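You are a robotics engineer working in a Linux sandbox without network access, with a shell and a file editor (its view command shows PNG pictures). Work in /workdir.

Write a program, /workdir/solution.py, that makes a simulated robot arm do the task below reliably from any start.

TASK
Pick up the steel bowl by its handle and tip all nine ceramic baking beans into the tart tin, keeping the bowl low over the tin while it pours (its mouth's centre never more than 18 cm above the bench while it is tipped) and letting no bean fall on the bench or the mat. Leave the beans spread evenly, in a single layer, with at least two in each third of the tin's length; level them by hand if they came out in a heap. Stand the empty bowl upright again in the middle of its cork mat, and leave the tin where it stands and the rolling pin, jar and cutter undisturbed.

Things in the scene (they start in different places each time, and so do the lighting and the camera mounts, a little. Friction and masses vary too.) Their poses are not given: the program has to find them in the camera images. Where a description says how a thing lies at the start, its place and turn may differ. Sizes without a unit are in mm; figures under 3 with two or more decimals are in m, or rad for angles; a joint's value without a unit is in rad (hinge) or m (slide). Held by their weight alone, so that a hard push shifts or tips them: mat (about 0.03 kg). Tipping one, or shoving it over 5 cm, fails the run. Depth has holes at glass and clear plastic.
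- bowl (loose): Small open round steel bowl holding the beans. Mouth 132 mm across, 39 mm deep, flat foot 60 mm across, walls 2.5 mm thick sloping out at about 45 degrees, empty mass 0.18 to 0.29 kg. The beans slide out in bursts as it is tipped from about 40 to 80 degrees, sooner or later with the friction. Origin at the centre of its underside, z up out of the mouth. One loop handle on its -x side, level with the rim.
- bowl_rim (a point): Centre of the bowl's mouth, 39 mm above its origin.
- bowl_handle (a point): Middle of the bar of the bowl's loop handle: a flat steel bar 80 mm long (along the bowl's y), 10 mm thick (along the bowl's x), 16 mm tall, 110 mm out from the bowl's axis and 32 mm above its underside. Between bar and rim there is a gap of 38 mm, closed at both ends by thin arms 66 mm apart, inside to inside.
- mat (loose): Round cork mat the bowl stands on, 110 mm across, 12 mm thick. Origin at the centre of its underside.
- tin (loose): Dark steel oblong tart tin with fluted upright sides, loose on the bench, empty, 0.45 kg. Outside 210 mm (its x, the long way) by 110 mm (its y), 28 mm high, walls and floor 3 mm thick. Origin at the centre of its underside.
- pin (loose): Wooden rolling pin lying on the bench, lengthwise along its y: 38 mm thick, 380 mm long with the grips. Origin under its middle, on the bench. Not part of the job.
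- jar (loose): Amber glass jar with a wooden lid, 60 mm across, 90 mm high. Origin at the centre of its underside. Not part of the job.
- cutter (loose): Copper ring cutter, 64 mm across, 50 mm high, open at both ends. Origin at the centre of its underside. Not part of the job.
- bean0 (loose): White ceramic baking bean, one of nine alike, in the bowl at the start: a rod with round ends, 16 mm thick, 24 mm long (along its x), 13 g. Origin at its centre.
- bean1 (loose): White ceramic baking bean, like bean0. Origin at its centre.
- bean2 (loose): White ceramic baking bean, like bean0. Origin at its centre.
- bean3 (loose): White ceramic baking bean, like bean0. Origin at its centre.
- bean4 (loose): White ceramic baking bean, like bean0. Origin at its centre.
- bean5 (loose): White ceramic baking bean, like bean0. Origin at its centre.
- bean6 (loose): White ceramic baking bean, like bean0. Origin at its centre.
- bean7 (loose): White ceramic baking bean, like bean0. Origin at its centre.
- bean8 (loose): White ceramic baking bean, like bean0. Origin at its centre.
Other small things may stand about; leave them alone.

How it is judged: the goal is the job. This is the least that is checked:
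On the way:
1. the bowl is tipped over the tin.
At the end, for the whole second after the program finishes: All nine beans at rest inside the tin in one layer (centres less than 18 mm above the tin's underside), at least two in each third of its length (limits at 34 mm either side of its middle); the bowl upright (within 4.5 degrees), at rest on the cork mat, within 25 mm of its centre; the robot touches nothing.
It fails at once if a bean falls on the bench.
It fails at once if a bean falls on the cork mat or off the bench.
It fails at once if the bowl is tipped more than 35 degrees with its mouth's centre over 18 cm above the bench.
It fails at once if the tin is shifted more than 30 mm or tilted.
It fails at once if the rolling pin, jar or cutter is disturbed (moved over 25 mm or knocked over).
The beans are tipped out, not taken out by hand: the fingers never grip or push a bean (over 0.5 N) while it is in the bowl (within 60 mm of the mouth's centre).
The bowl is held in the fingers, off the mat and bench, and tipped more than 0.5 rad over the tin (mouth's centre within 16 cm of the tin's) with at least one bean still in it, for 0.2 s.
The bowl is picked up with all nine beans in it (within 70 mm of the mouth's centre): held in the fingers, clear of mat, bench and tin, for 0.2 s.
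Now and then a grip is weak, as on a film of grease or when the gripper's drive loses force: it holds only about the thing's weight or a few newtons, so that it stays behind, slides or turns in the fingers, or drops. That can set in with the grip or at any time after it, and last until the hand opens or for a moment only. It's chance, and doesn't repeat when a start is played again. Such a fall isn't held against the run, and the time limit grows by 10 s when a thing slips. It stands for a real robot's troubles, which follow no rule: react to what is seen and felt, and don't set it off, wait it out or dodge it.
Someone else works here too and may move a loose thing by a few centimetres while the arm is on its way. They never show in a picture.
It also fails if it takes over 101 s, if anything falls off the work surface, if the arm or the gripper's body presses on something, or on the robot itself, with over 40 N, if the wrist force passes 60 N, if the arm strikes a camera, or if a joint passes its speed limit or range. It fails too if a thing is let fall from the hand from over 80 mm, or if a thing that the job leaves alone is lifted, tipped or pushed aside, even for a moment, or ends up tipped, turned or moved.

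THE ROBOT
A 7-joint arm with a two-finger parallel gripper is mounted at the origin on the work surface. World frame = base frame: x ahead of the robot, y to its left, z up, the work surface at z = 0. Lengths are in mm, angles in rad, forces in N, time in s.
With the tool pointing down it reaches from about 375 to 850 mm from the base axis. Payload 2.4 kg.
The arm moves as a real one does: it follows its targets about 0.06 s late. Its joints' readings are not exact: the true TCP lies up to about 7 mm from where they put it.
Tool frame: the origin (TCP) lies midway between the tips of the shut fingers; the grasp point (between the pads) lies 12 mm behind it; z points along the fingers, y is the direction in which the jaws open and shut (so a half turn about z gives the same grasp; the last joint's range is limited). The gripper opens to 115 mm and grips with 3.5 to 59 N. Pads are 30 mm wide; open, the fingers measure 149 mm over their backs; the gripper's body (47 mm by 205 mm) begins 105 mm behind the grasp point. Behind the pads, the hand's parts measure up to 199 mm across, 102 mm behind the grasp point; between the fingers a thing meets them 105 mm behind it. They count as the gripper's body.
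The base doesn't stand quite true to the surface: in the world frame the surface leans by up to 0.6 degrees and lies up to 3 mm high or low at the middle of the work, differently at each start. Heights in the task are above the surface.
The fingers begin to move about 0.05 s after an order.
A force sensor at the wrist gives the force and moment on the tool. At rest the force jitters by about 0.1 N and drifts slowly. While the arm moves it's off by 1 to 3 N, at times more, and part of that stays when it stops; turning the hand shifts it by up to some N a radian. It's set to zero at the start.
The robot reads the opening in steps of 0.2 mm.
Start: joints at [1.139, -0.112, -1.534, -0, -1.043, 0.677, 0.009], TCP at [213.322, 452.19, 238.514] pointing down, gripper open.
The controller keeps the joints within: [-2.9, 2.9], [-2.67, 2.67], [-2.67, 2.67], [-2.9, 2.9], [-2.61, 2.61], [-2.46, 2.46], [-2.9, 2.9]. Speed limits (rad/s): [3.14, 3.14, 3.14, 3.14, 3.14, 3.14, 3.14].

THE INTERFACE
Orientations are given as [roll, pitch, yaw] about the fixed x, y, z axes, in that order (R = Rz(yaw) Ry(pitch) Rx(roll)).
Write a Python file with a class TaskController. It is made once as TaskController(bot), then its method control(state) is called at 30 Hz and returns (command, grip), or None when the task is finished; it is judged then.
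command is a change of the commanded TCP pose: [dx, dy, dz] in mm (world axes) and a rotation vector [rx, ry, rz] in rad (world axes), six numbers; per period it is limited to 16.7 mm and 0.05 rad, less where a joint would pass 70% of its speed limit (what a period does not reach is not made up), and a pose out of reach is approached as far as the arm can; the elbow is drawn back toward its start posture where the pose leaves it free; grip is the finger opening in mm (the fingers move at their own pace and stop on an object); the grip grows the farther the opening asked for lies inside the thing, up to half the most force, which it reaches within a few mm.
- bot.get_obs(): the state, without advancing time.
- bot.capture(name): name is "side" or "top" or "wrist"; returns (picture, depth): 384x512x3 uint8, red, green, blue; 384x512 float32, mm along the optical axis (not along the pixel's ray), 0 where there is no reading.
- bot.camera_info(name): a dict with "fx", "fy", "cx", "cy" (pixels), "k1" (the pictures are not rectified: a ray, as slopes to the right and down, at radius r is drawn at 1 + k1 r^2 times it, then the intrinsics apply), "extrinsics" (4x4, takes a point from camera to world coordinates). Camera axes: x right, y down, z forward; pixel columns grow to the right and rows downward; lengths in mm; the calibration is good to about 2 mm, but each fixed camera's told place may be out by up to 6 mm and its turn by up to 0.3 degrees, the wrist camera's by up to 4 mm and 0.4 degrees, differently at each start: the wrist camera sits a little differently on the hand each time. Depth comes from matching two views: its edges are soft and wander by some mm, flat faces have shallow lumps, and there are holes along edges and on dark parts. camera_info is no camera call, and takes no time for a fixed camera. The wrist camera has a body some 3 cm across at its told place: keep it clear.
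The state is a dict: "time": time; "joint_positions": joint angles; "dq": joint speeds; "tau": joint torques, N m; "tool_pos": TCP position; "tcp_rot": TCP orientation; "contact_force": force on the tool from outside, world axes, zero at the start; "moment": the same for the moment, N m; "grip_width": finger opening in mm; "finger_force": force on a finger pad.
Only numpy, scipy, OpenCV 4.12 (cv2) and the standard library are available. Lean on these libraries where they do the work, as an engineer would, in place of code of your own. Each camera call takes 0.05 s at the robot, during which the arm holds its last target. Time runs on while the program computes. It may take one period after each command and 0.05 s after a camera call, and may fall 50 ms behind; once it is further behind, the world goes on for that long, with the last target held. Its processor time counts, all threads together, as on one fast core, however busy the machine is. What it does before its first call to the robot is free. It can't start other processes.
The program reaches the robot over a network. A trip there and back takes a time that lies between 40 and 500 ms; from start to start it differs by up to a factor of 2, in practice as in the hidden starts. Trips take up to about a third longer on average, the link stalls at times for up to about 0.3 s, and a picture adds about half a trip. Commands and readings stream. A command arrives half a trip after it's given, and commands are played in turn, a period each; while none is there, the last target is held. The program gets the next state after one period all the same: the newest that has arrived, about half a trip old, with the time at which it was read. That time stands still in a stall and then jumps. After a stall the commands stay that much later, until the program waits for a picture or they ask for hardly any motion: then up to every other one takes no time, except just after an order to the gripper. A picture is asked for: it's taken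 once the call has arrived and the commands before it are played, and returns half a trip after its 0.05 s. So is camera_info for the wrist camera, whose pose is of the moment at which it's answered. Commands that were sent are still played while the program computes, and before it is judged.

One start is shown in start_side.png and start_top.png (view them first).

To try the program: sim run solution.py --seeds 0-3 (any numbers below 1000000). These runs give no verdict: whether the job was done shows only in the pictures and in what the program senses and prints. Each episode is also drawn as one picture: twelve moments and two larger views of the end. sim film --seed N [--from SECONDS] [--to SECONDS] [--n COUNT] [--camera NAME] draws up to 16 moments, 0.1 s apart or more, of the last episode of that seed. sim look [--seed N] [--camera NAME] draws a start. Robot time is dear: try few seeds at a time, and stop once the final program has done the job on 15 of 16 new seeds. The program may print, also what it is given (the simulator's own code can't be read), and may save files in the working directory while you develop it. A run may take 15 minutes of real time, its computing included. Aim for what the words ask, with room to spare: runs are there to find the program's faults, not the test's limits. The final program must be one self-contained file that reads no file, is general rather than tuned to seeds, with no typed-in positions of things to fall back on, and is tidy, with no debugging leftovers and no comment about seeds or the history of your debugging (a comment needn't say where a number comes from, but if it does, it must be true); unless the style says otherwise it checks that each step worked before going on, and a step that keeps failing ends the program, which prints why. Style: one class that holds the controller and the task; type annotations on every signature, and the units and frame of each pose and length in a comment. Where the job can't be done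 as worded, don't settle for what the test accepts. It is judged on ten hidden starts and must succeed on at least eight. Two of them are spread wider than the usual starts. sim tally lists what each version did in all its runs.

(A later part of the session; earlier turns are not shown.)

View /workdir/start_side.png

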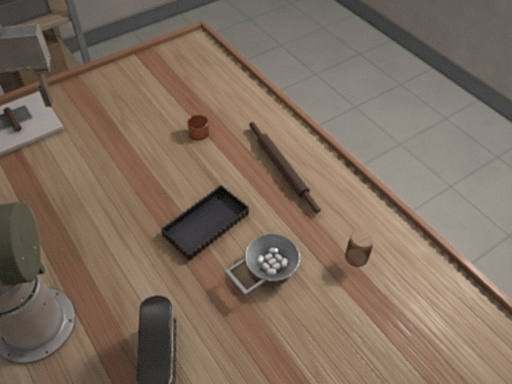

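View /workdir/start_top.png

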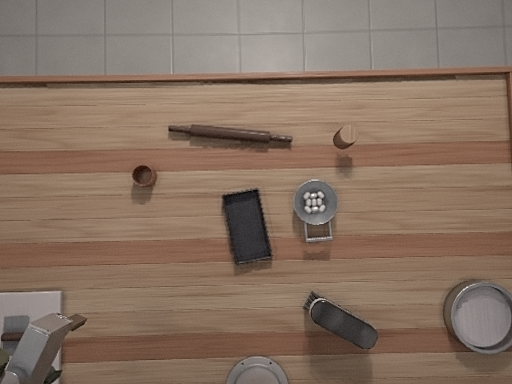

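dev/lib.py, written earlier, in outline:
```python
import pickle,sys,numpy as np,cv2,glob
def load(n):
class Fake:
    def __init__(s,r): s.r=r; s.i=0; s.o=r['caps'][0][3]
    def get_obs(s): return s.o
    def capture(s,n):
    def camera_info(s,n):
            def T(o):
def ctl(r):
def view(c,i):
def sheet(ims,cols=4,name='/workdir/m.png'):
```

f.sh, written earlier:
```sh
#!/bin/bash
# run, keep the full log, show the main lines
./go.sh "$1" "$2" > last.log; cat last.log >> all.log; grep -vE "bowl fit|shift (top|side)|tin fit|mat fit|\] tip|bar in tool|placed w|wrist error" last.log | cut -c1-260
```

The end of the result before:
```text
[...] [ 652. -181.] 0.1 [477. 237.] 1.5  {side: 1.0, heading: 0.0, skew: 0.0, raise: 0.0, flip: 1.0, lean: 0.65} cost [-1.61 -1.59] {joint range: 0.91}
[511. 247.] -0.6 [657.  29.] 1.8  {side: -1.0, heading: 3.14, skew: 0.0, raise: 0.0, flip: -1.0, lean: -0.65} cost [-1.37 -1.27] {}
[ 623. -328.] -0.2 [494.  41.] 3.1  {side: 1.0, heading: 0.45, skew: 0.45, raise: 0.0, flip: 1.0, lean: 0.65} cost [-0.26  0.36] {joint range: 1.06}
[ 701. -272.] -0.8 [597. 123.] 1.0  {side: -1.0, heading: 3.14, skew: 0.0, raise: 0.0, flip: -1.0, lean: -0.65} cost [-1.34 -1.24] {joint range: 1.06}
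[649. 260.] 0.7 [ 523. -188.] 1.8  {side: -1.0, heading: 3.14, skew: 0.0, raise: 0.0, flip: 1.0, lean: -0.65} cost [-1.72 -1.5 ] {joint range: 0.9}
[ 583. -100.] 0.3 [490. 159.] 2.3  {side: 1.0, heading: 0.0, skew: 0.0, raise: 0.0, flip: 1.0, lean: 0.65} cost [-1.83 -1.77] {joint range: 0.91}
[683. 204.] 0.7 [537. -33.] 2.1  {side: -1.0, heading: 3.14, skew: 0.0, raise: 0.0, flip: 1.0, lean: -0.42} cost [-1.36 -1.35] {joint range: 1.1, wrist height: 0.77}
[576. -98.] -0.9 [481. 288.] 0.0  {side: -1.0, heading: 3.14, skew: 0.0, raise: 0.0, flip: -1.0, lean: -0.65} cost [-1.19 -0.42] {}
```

```bash
cd /workdir; ./f.sh 7-12
```

```text
seed 7: ran (68.77 s, 0.77 s of it while the program computed)
  peaks (forces smoothed over 0.04 s; joint_speed as a share of its limit): {'wrist_N': 10.4, 'joint_speed': 0.44}
  printed:
    REC /workdir/data/r1936505.pkl
    [  0.5 s] plan {'pour': 1.0, 'side': 1.0, 'heading': 0.0, 'skew': 0.0, 'raise': 0.0, 'flip': 1.0, 'lean': 0.65} cost [-1.8  -1.71] {}
    [ 37.4 s] beans 9 uneven 24 x [-28. -26. -21. -10.  -4.   0.  10.  58.  74.] hmax 10.6
    [ 39.0 s] drag [-28.4  10.4  10.3   0.3  -0. ] [-22.4   6.4   0.    0. ] [-60.4   4.5   0.    0. ]
    [ 39.9 s] touch -0.3
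    [ 43.6 s] beans 9 uneven 13 x [-63. -27. -21.  -9.  -8.  -0.   9.  58.  74.] hmax 10.6
    [ 43.6 s] move [-8.2  5.  10.3] merit 11.5 pick [-8.2  5.  -0.5 32.5] place [-62.   28.    0.   32.5] room 6.3
    [ 46.4 s] taken True w 21.7 ff 29.5
    [ 51.0 s] beans 9 uneven 2 x [-64. -64. -26. -21. -10.  -0.   9.  58.  74.] hmax 10.6
    [ 51.0 s] move [-26.5 -16.1  10.3] merit 8.5 pick [-27.2 -13.2   0.3  32.3] place [-50.  -12.    0.5  32.3] room 6.4
    [ 53.8 s] taken True w 21.4 ff 29.5
    [ 58.3 s] beans 9 uneven 1 x [-64. -64. -50. -21. -10.   0.  10.  58.  74.] hmax 10.6
    [ 58.3 s] move [ 9.9 26.4 10.6] merit 7.5 pick [11.5 20.6  0.3 32.4] place [50.  12.   1.6 32.4] room 6.5
    [ 61.2 s] taken True w 21.7 ff 29.5
    [ 67.3 s] beans 9 uneven 0 x [-64. -64. -50. -20.  -8.   0.  41.  58.  74.] hmax 10.6
    [ 67.3 s] done: the thirds of the tin hold [3, 3, 3] beans
seed 8: ran (61.28 s, 0.56 s of it while the program computed)
  peaks (forces smoothed over 0.04 s; joint_speed as a share of its limit): {'wrist_N': 6.23, 'joint_speed': 0.44}
  printed:
    REC /workdir/data/r1936531.pkl
    [  0.5 s] plan {'pour': 1.0, 'side': -1.0, 'heading': 3.14, 'skew': 0.0, 'raise': 0.0, 'flip': 1.0, 'lean': -0.42} cost [-1.51 -1.17] {'joint range': 1.06, 'wrist height': 0.81}
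    [ 36.3 s] beans 9 uneven 23 x [-94. -89. -63. -55. -45.  -4.   2.   8.  18.] hmax 10.7
    [ 36.3 s] move [ 17.8 -12.5  10.3] merit 11.8 pick [ 17.8 -12.5   0.   29.6] place [62.   0.   0.  29.6] room 12.4
    [ 39.3 s] taken True w 15.3 ff 19.0
    [ 43.8 s] beans 9 uneven 12 x [-94. -88. -63. -55. -45.  -4.   1.   8.  63.] hmax 10.8
    [ 43.8 s] move [-45.   -2.   10.5] merit 11.7 pick [-45.   -2.   -0.1  26.6] place [62.  28.   0.  26.6] room 9.0
    [ 46.6 s] taken True w 15.3 ff 29.5
    [ 51.8 s] beans 9 uneven 1 x [-94. -88. -63. -55.  -4.   2.   7.  62.  63.] hmax 10.8
    [ 51.8 s] move [-55.2 -39.   10.2] merit 6.6 pick [-55.2 -33.    0.   22.3] place [ 62.  -28.    0.   22.3] room 6.9
    [ 54.7 s] taken True w 16.0 ff 29.5
    [ 59.9 s] beans 9 uneven 0 x [-94. -89. -63.  -4.   2.   8.  62.  63.  63.] hmax 10.8
    [ 59.9 s] done: the thirds of the tin hold [3, 3, 3] beans
seed 9: ran (82.3 s, 1.01 s of it while the program computed)
  peaks (forces smoothed over 0.04 s; joint_speed as a share of its limit): {'wrist_N': 7.62, 'joint_speed': 0.66}
  printed:
    REC /workdir/data/r1936472.pkl
    [  0.6 s] plan {'pour': 1.0, 'side': 1.0, 'heading': 3.14, 'skew': 0.0, 'raise': 0.0, 'flip': 1.0, 'lean': 0.65} cost [-1.56 -0.54] {'joint range': 1.02}
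    [ 39.1 s] beans 9 uneven 23 x [-71. -60. -44. -29.  -8.  -7.  14.  15.  18.] hmax 10.5
    [ 39.1 s] move [15.4 11.9 10.3] merit 11.6 pick [15.8 14.9 -0.1 32.9] place [62.  28.   0.  32.9] room 9.1
    [ 42.0 s] taken True w 22.0 ff 29.5
    [ 46.6 s] beans 9 uneven 12 x [-71. -60. -44. -29. -12.  -7.   4.  19.  59.] hmax 10.5
    [ 46.6 s] move [-60.  -15.3  10.2] merit 8.6 pick [-63.2 -15.7  -1.   24.6] place [ 66.  -28.    0.   24.6] room 8.4
    [ 49.9 s] taken True w 15.2 ff 29.5
    [ 55.3 s] beans 9 uneven 2 x [-71. -44. -29. -12.  -7.   3.  18.  37.  59.] hmax 10.6
    [ 55.3 s] move [-29.1 -10.2  10.5] merit 5.2 pick [-28.6  -9.1   1.2  29.8] place [-78.  -12.    1.6  29.8] room 8.7
    [ 58.8 s] taken True w 21.7 ff 29.5
    [ 64.4 s] beans 9 uneven 1 x [-79. -70. -49. -12.  -7.   3.  18.  37.  59.] hmax 10.6
    [ 64.4 s] move [ 3.3 -2.4 10.4] merit 6.6 pick [ 3.3  8.1  0.  29.8] place [50.  -4.  -0.5 29.8] room 7.0
    [ 67.2 s] taken True w 18.4 ff 29.5
    [ 71.9 s] beans 9 uneven 1 x [-79. -71. -50. -12.  -7.  12.  28.  46.  59.] hmax 10.6
    [ 71.9 s] move [-12.2 -22.3  10.3] merit 3.0 pick [-19.6 -14.9   0.8  22.4] place [ 78.  -16.    1.6  22.4] room 5.3
    [ 74.9 s] taken True w 15.2 ff 29.5
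    [ 80.9 s] beans 9 uneven 0 x [-79. -70. -49.  -7.  13.  28.  46.  59.  87.] hmax 10.5
    [ 80.9 s] done: the thirds of the tin hold [3, 3, 3] beans
seed 10: stopped at 79.40 s: the program stopped with an error, or used up its computing time (79.4 s, 0.63 s of it while the program computed)
  peaks (forces smoothed over 0.04 s; joint_speed as a share of its limit): {'wrist_N': 7.77, 'joint_speed': 0.48}
  printed:
    Traceback (most recent call last):
      File "/workdir/dev/run.py", line 1095, in control
        if r is None or s.rec['caps'] or len(s.rec['log'])>8: s.save()
                                                              ~~~~~~^^
      File "/workdir/dev/run.py", line 1088, in save
        _pk.dump(s.rec,f)
        ~~~~~~~~^^^^^^^^^
    OSError: [Errno 27] File too large
    REC /workdir/data/r1936541.pkl
    [  0.4 s] plan {'pour': 1.0, 'side': 1.0, 'heading': 0.0, 'skew': 0.0, 'raise': 0.0, 'flip': -1.0, 'lean': 0.65} cost [-1.27 -0.51] {'joint range': 1.04}
    [ 33.8 s] plan {'pour': 0.0, 'skew': 0.0, 'raise': 0.0, 'flip': 1.0, 'lean': 0.0} cost [0.01 0.01] {}
    [ 48.3 s] plan {'pour': 0.0, 'skew': 0.0, 'raise': 0.0, 'flip': 1.0, 'lean': 0.0} cost [0.01 0.01] {}
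    [ 60.2 s] plan {'pour': 0.0, 'skew': 0.0, 'raise': 0.0, 'flip': 1.0, 'lean': -0.42} cost [0.01 0.02] {}
    [ 72.3 s] plan {'pour': 0.0, 'skew': 0.0, 'raise': 0.0, 'flip': 1.0, 'lean': -0.42} cost [0.02 0.02] {}
seed 11: ran (64.52 s, 0.63 s of it while the program computed)
  peaks (forces smoothed over 0.04 s; joint_speed as a share of its limit): {'wrist_N': 5.38, 'joint_speed': 0.63}
  printed:
    REC /workdir/data/r1953301.pkl
    [  0.5 s] plan {'pour': 1.0, 'side': 1.0, 'heading': 0.0, 'skew': 0.0, 'raise': 0.0, 'flip': 1.0, 'lean': 0.65} cost [-1.44 -0.42] {'joint range': 0.88}
    [ 37.3 s] beans 9 uneven 13 x [-44. -30.  -6.   2.  12.  15.  29.  70.  84.] hmax 10.6
    [ 37.3 s] move [12.3 -0.5 10.4] merit 8.6 pick [ 15.  -10.7   0.3  26.7] place [-66.   28.    0.   26.7] room 7.3
    [ 40.0 s] taken True w 15.2 ff 29.5
    [ 45.1 s] beans 9 uneven 2 x [-44. -40. -29.  -6.   2.  15.  30.  71.  85.] hmax 10.6
    [ 45.1 s] move [-5.5 15.3 10.4] merit 6.3 pick [-10.3  11.6  -0.9  20.6] place [-74.    4.    1.3  20.6] room 7.9
    [ 48.2 s] taken True w 15.0 ff 29.5
    [ 55.0 s] beans 9 uneven 1 x [-75. -44. -40. -29.   5.  18.  31.  71.  84.] hmax 10.6
    [ 55.0 s] move [18.1 20.6 10.4] merit 5.6 pick [15.4 10.5 -0.3 31.9] place [58.  12.   0.8 31.9] room 6.9
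    [ 57.8 s] taken True w 20.8 ff 29.5
    [ 63.1 s] beans 9 uneven 0 x [-75. -44. -40. -29.   5.  32.  57.  71.  84.] hmax 10.7
    [ 63.1 s] done: the thirds of the tin hold [3, 3, 3] beans
seed 12: ran (63.98 s, 0.77 s of it while the program computed)
  peaks (forces smoothed over 0.04 s; joint_speed as a share of its limit): {'wrist_N': 8.64, 'joint_speed': 0.69}
  printed:
    REC /workdir/data/r1953745.pkl
    [  0.6 s] plan {'pour': 1.0, 'side': 1.0, 'heading': 3.14, 'skew': 0.0, 'raise': 0.0, 'flip': 1.0, 'lean': 0.65} cost [-1.01 -0.48] {'joint range': 1.07, 'reach': 1.04, 'bowl': 0.78}
    [ 39.3 s] beans 9 uneven 13 x [-90. -38. -21. -13.  -0.   3.  14.  21.  42.] hmax 10.5
    [ 39.3 s] move [ 2.8 24.  10.2] merit 8.5 pick [ 4.4 26.8 -0.1 30.5] place [62.  28.   0.  30.5] room 11.5
    [ 42.3 s] taken True w 22.2 ff 29.5
    [ 47.1 s] beans 9 uneven 2 x [-90. -38. -22. -13.  -0.  14.  21.  42.  59.] hmax 10.5
    [ 47.1 s] move [-22.    4.5  10.4] merit 7.2 pick [-25.6   9.3   0.7  27.1] place [-66.  -28.    0.   27.1] room 6.9
    [ 50.1 s] taken True w 16.1 ff 29.5
    [ 54.9 s] beans 9 uneven 1 x [-90. -84. -38. -13.   0.  14.  21.  42.  59.] hmax 10.4
    [ 54.9 s] move [13.7  1.1 10.2] merit 7.9 pick [16.   6.6 -0.4 32.9] place [ 58.  -12.   -0.5  32.9] room 7.9
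    [ 57.8 s] taken True w 22.2 ff 29.5
    [ 62.5 s] beans 9 uneven 0 x [-89. -84. -38. -13.  -0.  21.  42.  55.  59.] hmax 10.7
    [ 62.5 s] done: the thirds of the tin hold [3, 3, 3] beans
seed 7 drawn, picture: /workdir/pics/film_15_7.png
seed 8 drawn, picture: /workdir/pics/film_15_8.png
seed 9 drawn, picture: /workdir/pics/film_15_9.png
seed 10 drawn, picture: /workdir/pics/film_15_10.png
seed 11 drawn, picture: /workdir/pics/film_15_11.png
seed 12 drawn, picture: /workdir/pics/film_15_12.png
6 run
```

```bash
cd /workdir; awk '/^seed 10:/,/^seed 11:/' last.log | grep -vE "bar in|shift|tip|tin fit" | cut -c1-150 | sed -n 10,80p; cd dev; python3 - <<'E'
from lib import *
r=load('r1936541');sheet([pic(c) for c in r['caps'] if c[0]=='wrist' and c[3]['time']>25][:12])
E
```

View /workdir/m.png

```text
        ~~~~~~~~^^^^^^^^^
    OSError: [Errno 27] File too large
    REC /workdir/data/r1936541.pkl
    [  0.1 s] bowl fit [614.1 222.2   8.8] rpy [0. 0. 0.] n 2316 share 0.96 h 104
    [  0.4 s] wrist error [2.07 2.65 2.33] [1541, 487, 910, 555] 16.86
    [  0.4 s] plan {'pour': 1.0, 'side': 1.0, 'heading': 0.0, 'skew': 0.0, 'raise': 0.0, 'flip': -1.0, 'lean': 0.65} cost [-1.27 -0.51] {'joint range'
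    [  3.1 s] bowl fit [607.3 219.    9. ] rpy [ 0.2  1.1 -4.1] n 1208 share 1.00 h 73
    [  4.5 s] bowl fit [607.3 219.1   9.1] rpy [ 0.3  1.2 -4.5] n 1236 share 1.00 h 115
    [  8.4 s] bowl fit [605.4 220.8  41.3] rpy [ 0.4  1.8 -3.6] n 1249 share 1.00 h 154
    [  8.6 s] bowl fit [611.1 223.5  41.5] rpy [ 0.4  1.8 -3.6] n 2109 share 0.96 h 46
    [  8.7 s] bowl fit [616.6 226.8  53.9] rpy [ 0.4  1.8 -3.6] n 487 share 0.48 h 0
    [ 12.2 s] bowl fit [ 622.2 -241.9   38.6] rpy [  0.1   0.1 -76.9] n 1201 share 1.00 h 171
    [ 12.4 s] bowl fit [ 619.9 -244.2   38.1] rpy [  0.1   0.1 -76.9] n 1787 share 0.93 h 39
    [ 12.5 s] bowl fit [ 622.6 -233.6   42. ] rpy [  0.1   0.1 -76.9] n 1255 share 0.91 h 30
    [ 14.7 s] bowl fit [ 611.7 -251.3   37.8] rpy [-37.9   0.1 -77. ] n 1252 share 0.93 h 179
    [ 15.0 s] bowl fit [ 610.  -250.1   41.4] rpy [-37.9   0.1 -77. ] n 2023 share 0.89 h 94
    [ 23.8 s] bowl fit [ 555.4 -266.6   88.3] rpy [-84.6   0.3 -76.8] n 1221 share 1.00 h 137
    [ 26.5 s] bowl fit [ 581.4 -258.5   37.1] rpy [ -0.3   1.  -77.2] n 1202 share 1.00 h 160
    [ 26.6 s] bowl fit [ 580.2 -258.3   36.1] rpy [ -0.3   1.  -77.2] n 1895 share 0.92 h 56
    [ 26.8 s] bowl fit [ 583.7 -262.1   41. ] rpy [ -0.3   1.  -77.2] n 1275 share 0.90 h 21
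    [ 26.8 s] mat fit [609.2 217.8] was [607.3 219.1] n 1354 in 0.94
    [ 30.0 s] bowl fit [610.1 216.9  36.1] rpy [ 0. -0. -4.] n 1201 share 1.00 h 149
    [ 30.0 s] mat fit [609.9 214.6] was [609.2 217.8] n 512 in 0.77
    [ 33.8 s] bowl fit [610.8 213.6   9.3] rpy [-0.2  1.1 -4.8] n 1202 share 1.00 h 85
    [ 33.8 s] mat fit [612.9 239.1] was [609.9 214.6] n 565 in 0.90
    [ 33.8 s] plan {'pour': 0.0, 'skew': 0.0, 'raise': 0.0, 'flip': 1.0, 'lean': 0.0} cost [0.01 0.01] {}
    [ 37.4 s] bowl fit [613.2 209.7  10.2] rpy [-0.2  0.6 -4.1] n 1216 share 1.00 h 68
    [ 38.9 s] bowl fit [612.3 209.2   9.7] rpy [-0.4  0.8 -4.4] n 1203 share 1.00 h 82
    [ 42.6 s] bowl fit [611.4 209.6  40.9] rpy [-0.6  1.7 -4.2] n 1222 share 1.00 h 98
    [ 43.1 s] bowl fit [611.4 209.3  40.8] rpy [-0.7  1.7 -4.5] n 1220 share 1.00 h 92
    [ 43.2 s] bowl fit [614.7 214.   41.8] rpy [-0.7  1.7 -4.5] n 1286 share 0.89 h 0
    [ 43.4 s] bowl fit [609.  217.2  47. ] rpy [-0.7  1.7 -4.5] n 1857 share 0.86 h 60
    [ 43.4 s] mat fit [607.7 210.7] was [612.3 209.2] n 333 in 0.83
    [ 44.3 s] bowl fit [608.  210.3  40.6] rpy [-0.1 -0.  -4. ] n 1220 share 1.00 h 96
    [ 44.3 s] mat fit [610.4 209.4] was [607.7 210.7] n 596 in 1.00
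    [ 48.3 s] bowl fit [612.2 209.4  10.2] rpy [-0.1  0.5 -3.7] n 1217 share 1.00 h 69
    [ 48.3 s] mat fit [611.  234.3] was [610.4 209.4] n 648 in 0.94
    [ 48.3 s] plan {'pour': 0.0, 'skew': 0.0, 'raise': 0.0, 'flip': 1.0, 'lean': 0.0} cost [0.01 0.01] {}
    [ 49.3 s] bowl fit [612.3 208.6  10.4] rpy [-0.8  0.5 -3.6] n 1222 share 1.00 h 58
    [ 50.8 s] bowl fit [611.1 209.1   9.6] rpy [-0.4  0.8 -4.2] n 1205 share 1.00 h 87
    [ 54.6 s] bowl fit [609.6 209.3  40.2] rpy [-0.6  2.  -3.8] n 1221 share 1.00 h 102
    [ 55.1 s] bowl fit [609.7 209.4  40.3] rpy [-0.6  2.  -4. ] n 1221 share 1.00 h 100
    [ 55.2 s] bowl fit [610.  208.6  41.3] rpy [-0.6  2.  -4. ] n 1324 share 0.88 h 0
    [ 55.4 s] bowl fit [613.1 210.1  46.3] rpy [-0.6  2.  -4. ] n 1772 share 0.84 h 64
    [ 55.4 s] mat fit [606.7 208.1] was [611.1 209.1] n 320 in 0.83
    [ 56.4 s] bowl fit [606.8 208.   39.4] rpy [ 0.   0.1 -4. ] n 1222 share 1.00 h 93
    [ 56.4 s] mat fit [610.6 209.4] was [606.7 208.1] n 665 in 1.00
    [ 60.2 s] bowl fit [612.4 209.1  10.5] rpy [-0.4  0.6 -3.4] n 1212 share 1.00 h 66
    [ 60.2 s] mat fit [611.2 233.7] was [610.6 209.4] n 512 in 0.94
    [ 60.2 s] plan {'pour': 0.0, 'skew': 0.0, 'raise': 0.0, 'flip': 1.0, 'lean': -0.42} cost [0.01 0.02] {}
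    [ 61.6 s] bowl fit [613.6 210.   12.6] rpy [-0.   0.4 -3.5] n 1212 share 1.00 h 66
    [ 63.1 s] bowl fit [612.6 209.5  11.2] rpy [-0.2  0.6 -3.9] n 1242 share 1.00 h 88
    [ 66.8 s] bowl fit [611.3 209.   42.6] rpy [-0.5  1.5 -3.9] n 1208 share 1.00 h 107
    [ 67.2 s] bowl fit [611.5 209.6  42.7] rpy [-0.4  1.5 -3.7] n 1208 share 1.00 h 98
    [ 67.4 s] bowl fit [609.6 211.1  41.3] rpy [-0.4  1.5 -3.7] n 2136 share 0.91 h 45
    [ 67.6 s] bowl fit [608.6 209.4  47.5] rpy [-0.4  1.5 -3.7] n 2053 share 0.89 h 83
    [ 67.6 s] mat fit [610.3 209.5] was [612.6 209.5] n 337 in 0.88
    [ 68.5 s] bowl fit [609.5 209.2  41.4] rpy [-0.3  0.2 -4. ] n 1210 share 1.00 h 73
    [ 72.3 s] bowl fit [611.9 209.   12.5] rpy [-0.2  0.4 -4.1] n 1251 share 1.00 h 61
    [ 72.3 s] mat fit [637.  209.9] was [610.3 209.5] n 614 in 0.99
    [ 72.3 s] plan {'pour': 0.0, 'skew': 0.0, 'raise': 0.0, 'flip': 1.0, 'lean': -0.42} cost [0.02 0.02] {}
    [ 73.3 s] bowl fit [612.3 209.2  12.6] rpy [-0.3  0.5 -4.4] n 1265 share 1.00 h 67
    [ 74.8 s] bowl fit [611.  208.5  11.8] rpy [-0.5  0.6 -4.7] n 1243 share 1.00 h 105
    [ 78.6 s] bowl fit [609.7 207.6  42.9] rpy [-0.5  1.4 -5.2] n 1215 share 1.00 h 78
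    [ 79.0 s] bowl fit [609.6 208.3  43.1] rpy [-0.4  1.5 -4.9] n 1214 share 1.00 h 86
    [ 79.2 s] bowl fit [608.8 208.7  41.5] rpy [-0.4  1.5 -4.9] n 2149 share 0.96 h 58
    [ 79.4 s] bowl fit [608.9 209.5  46.1] rpy [-0.4  1.5 -4.9] n 1965 share 0.90 h 70
    [ 79.4 s] mat fit [610.8 208. ] was [611.  208.5] n 320 in 0.87
seed 11: ran (64.52 s, 0.63 s of it while the program computed)
```

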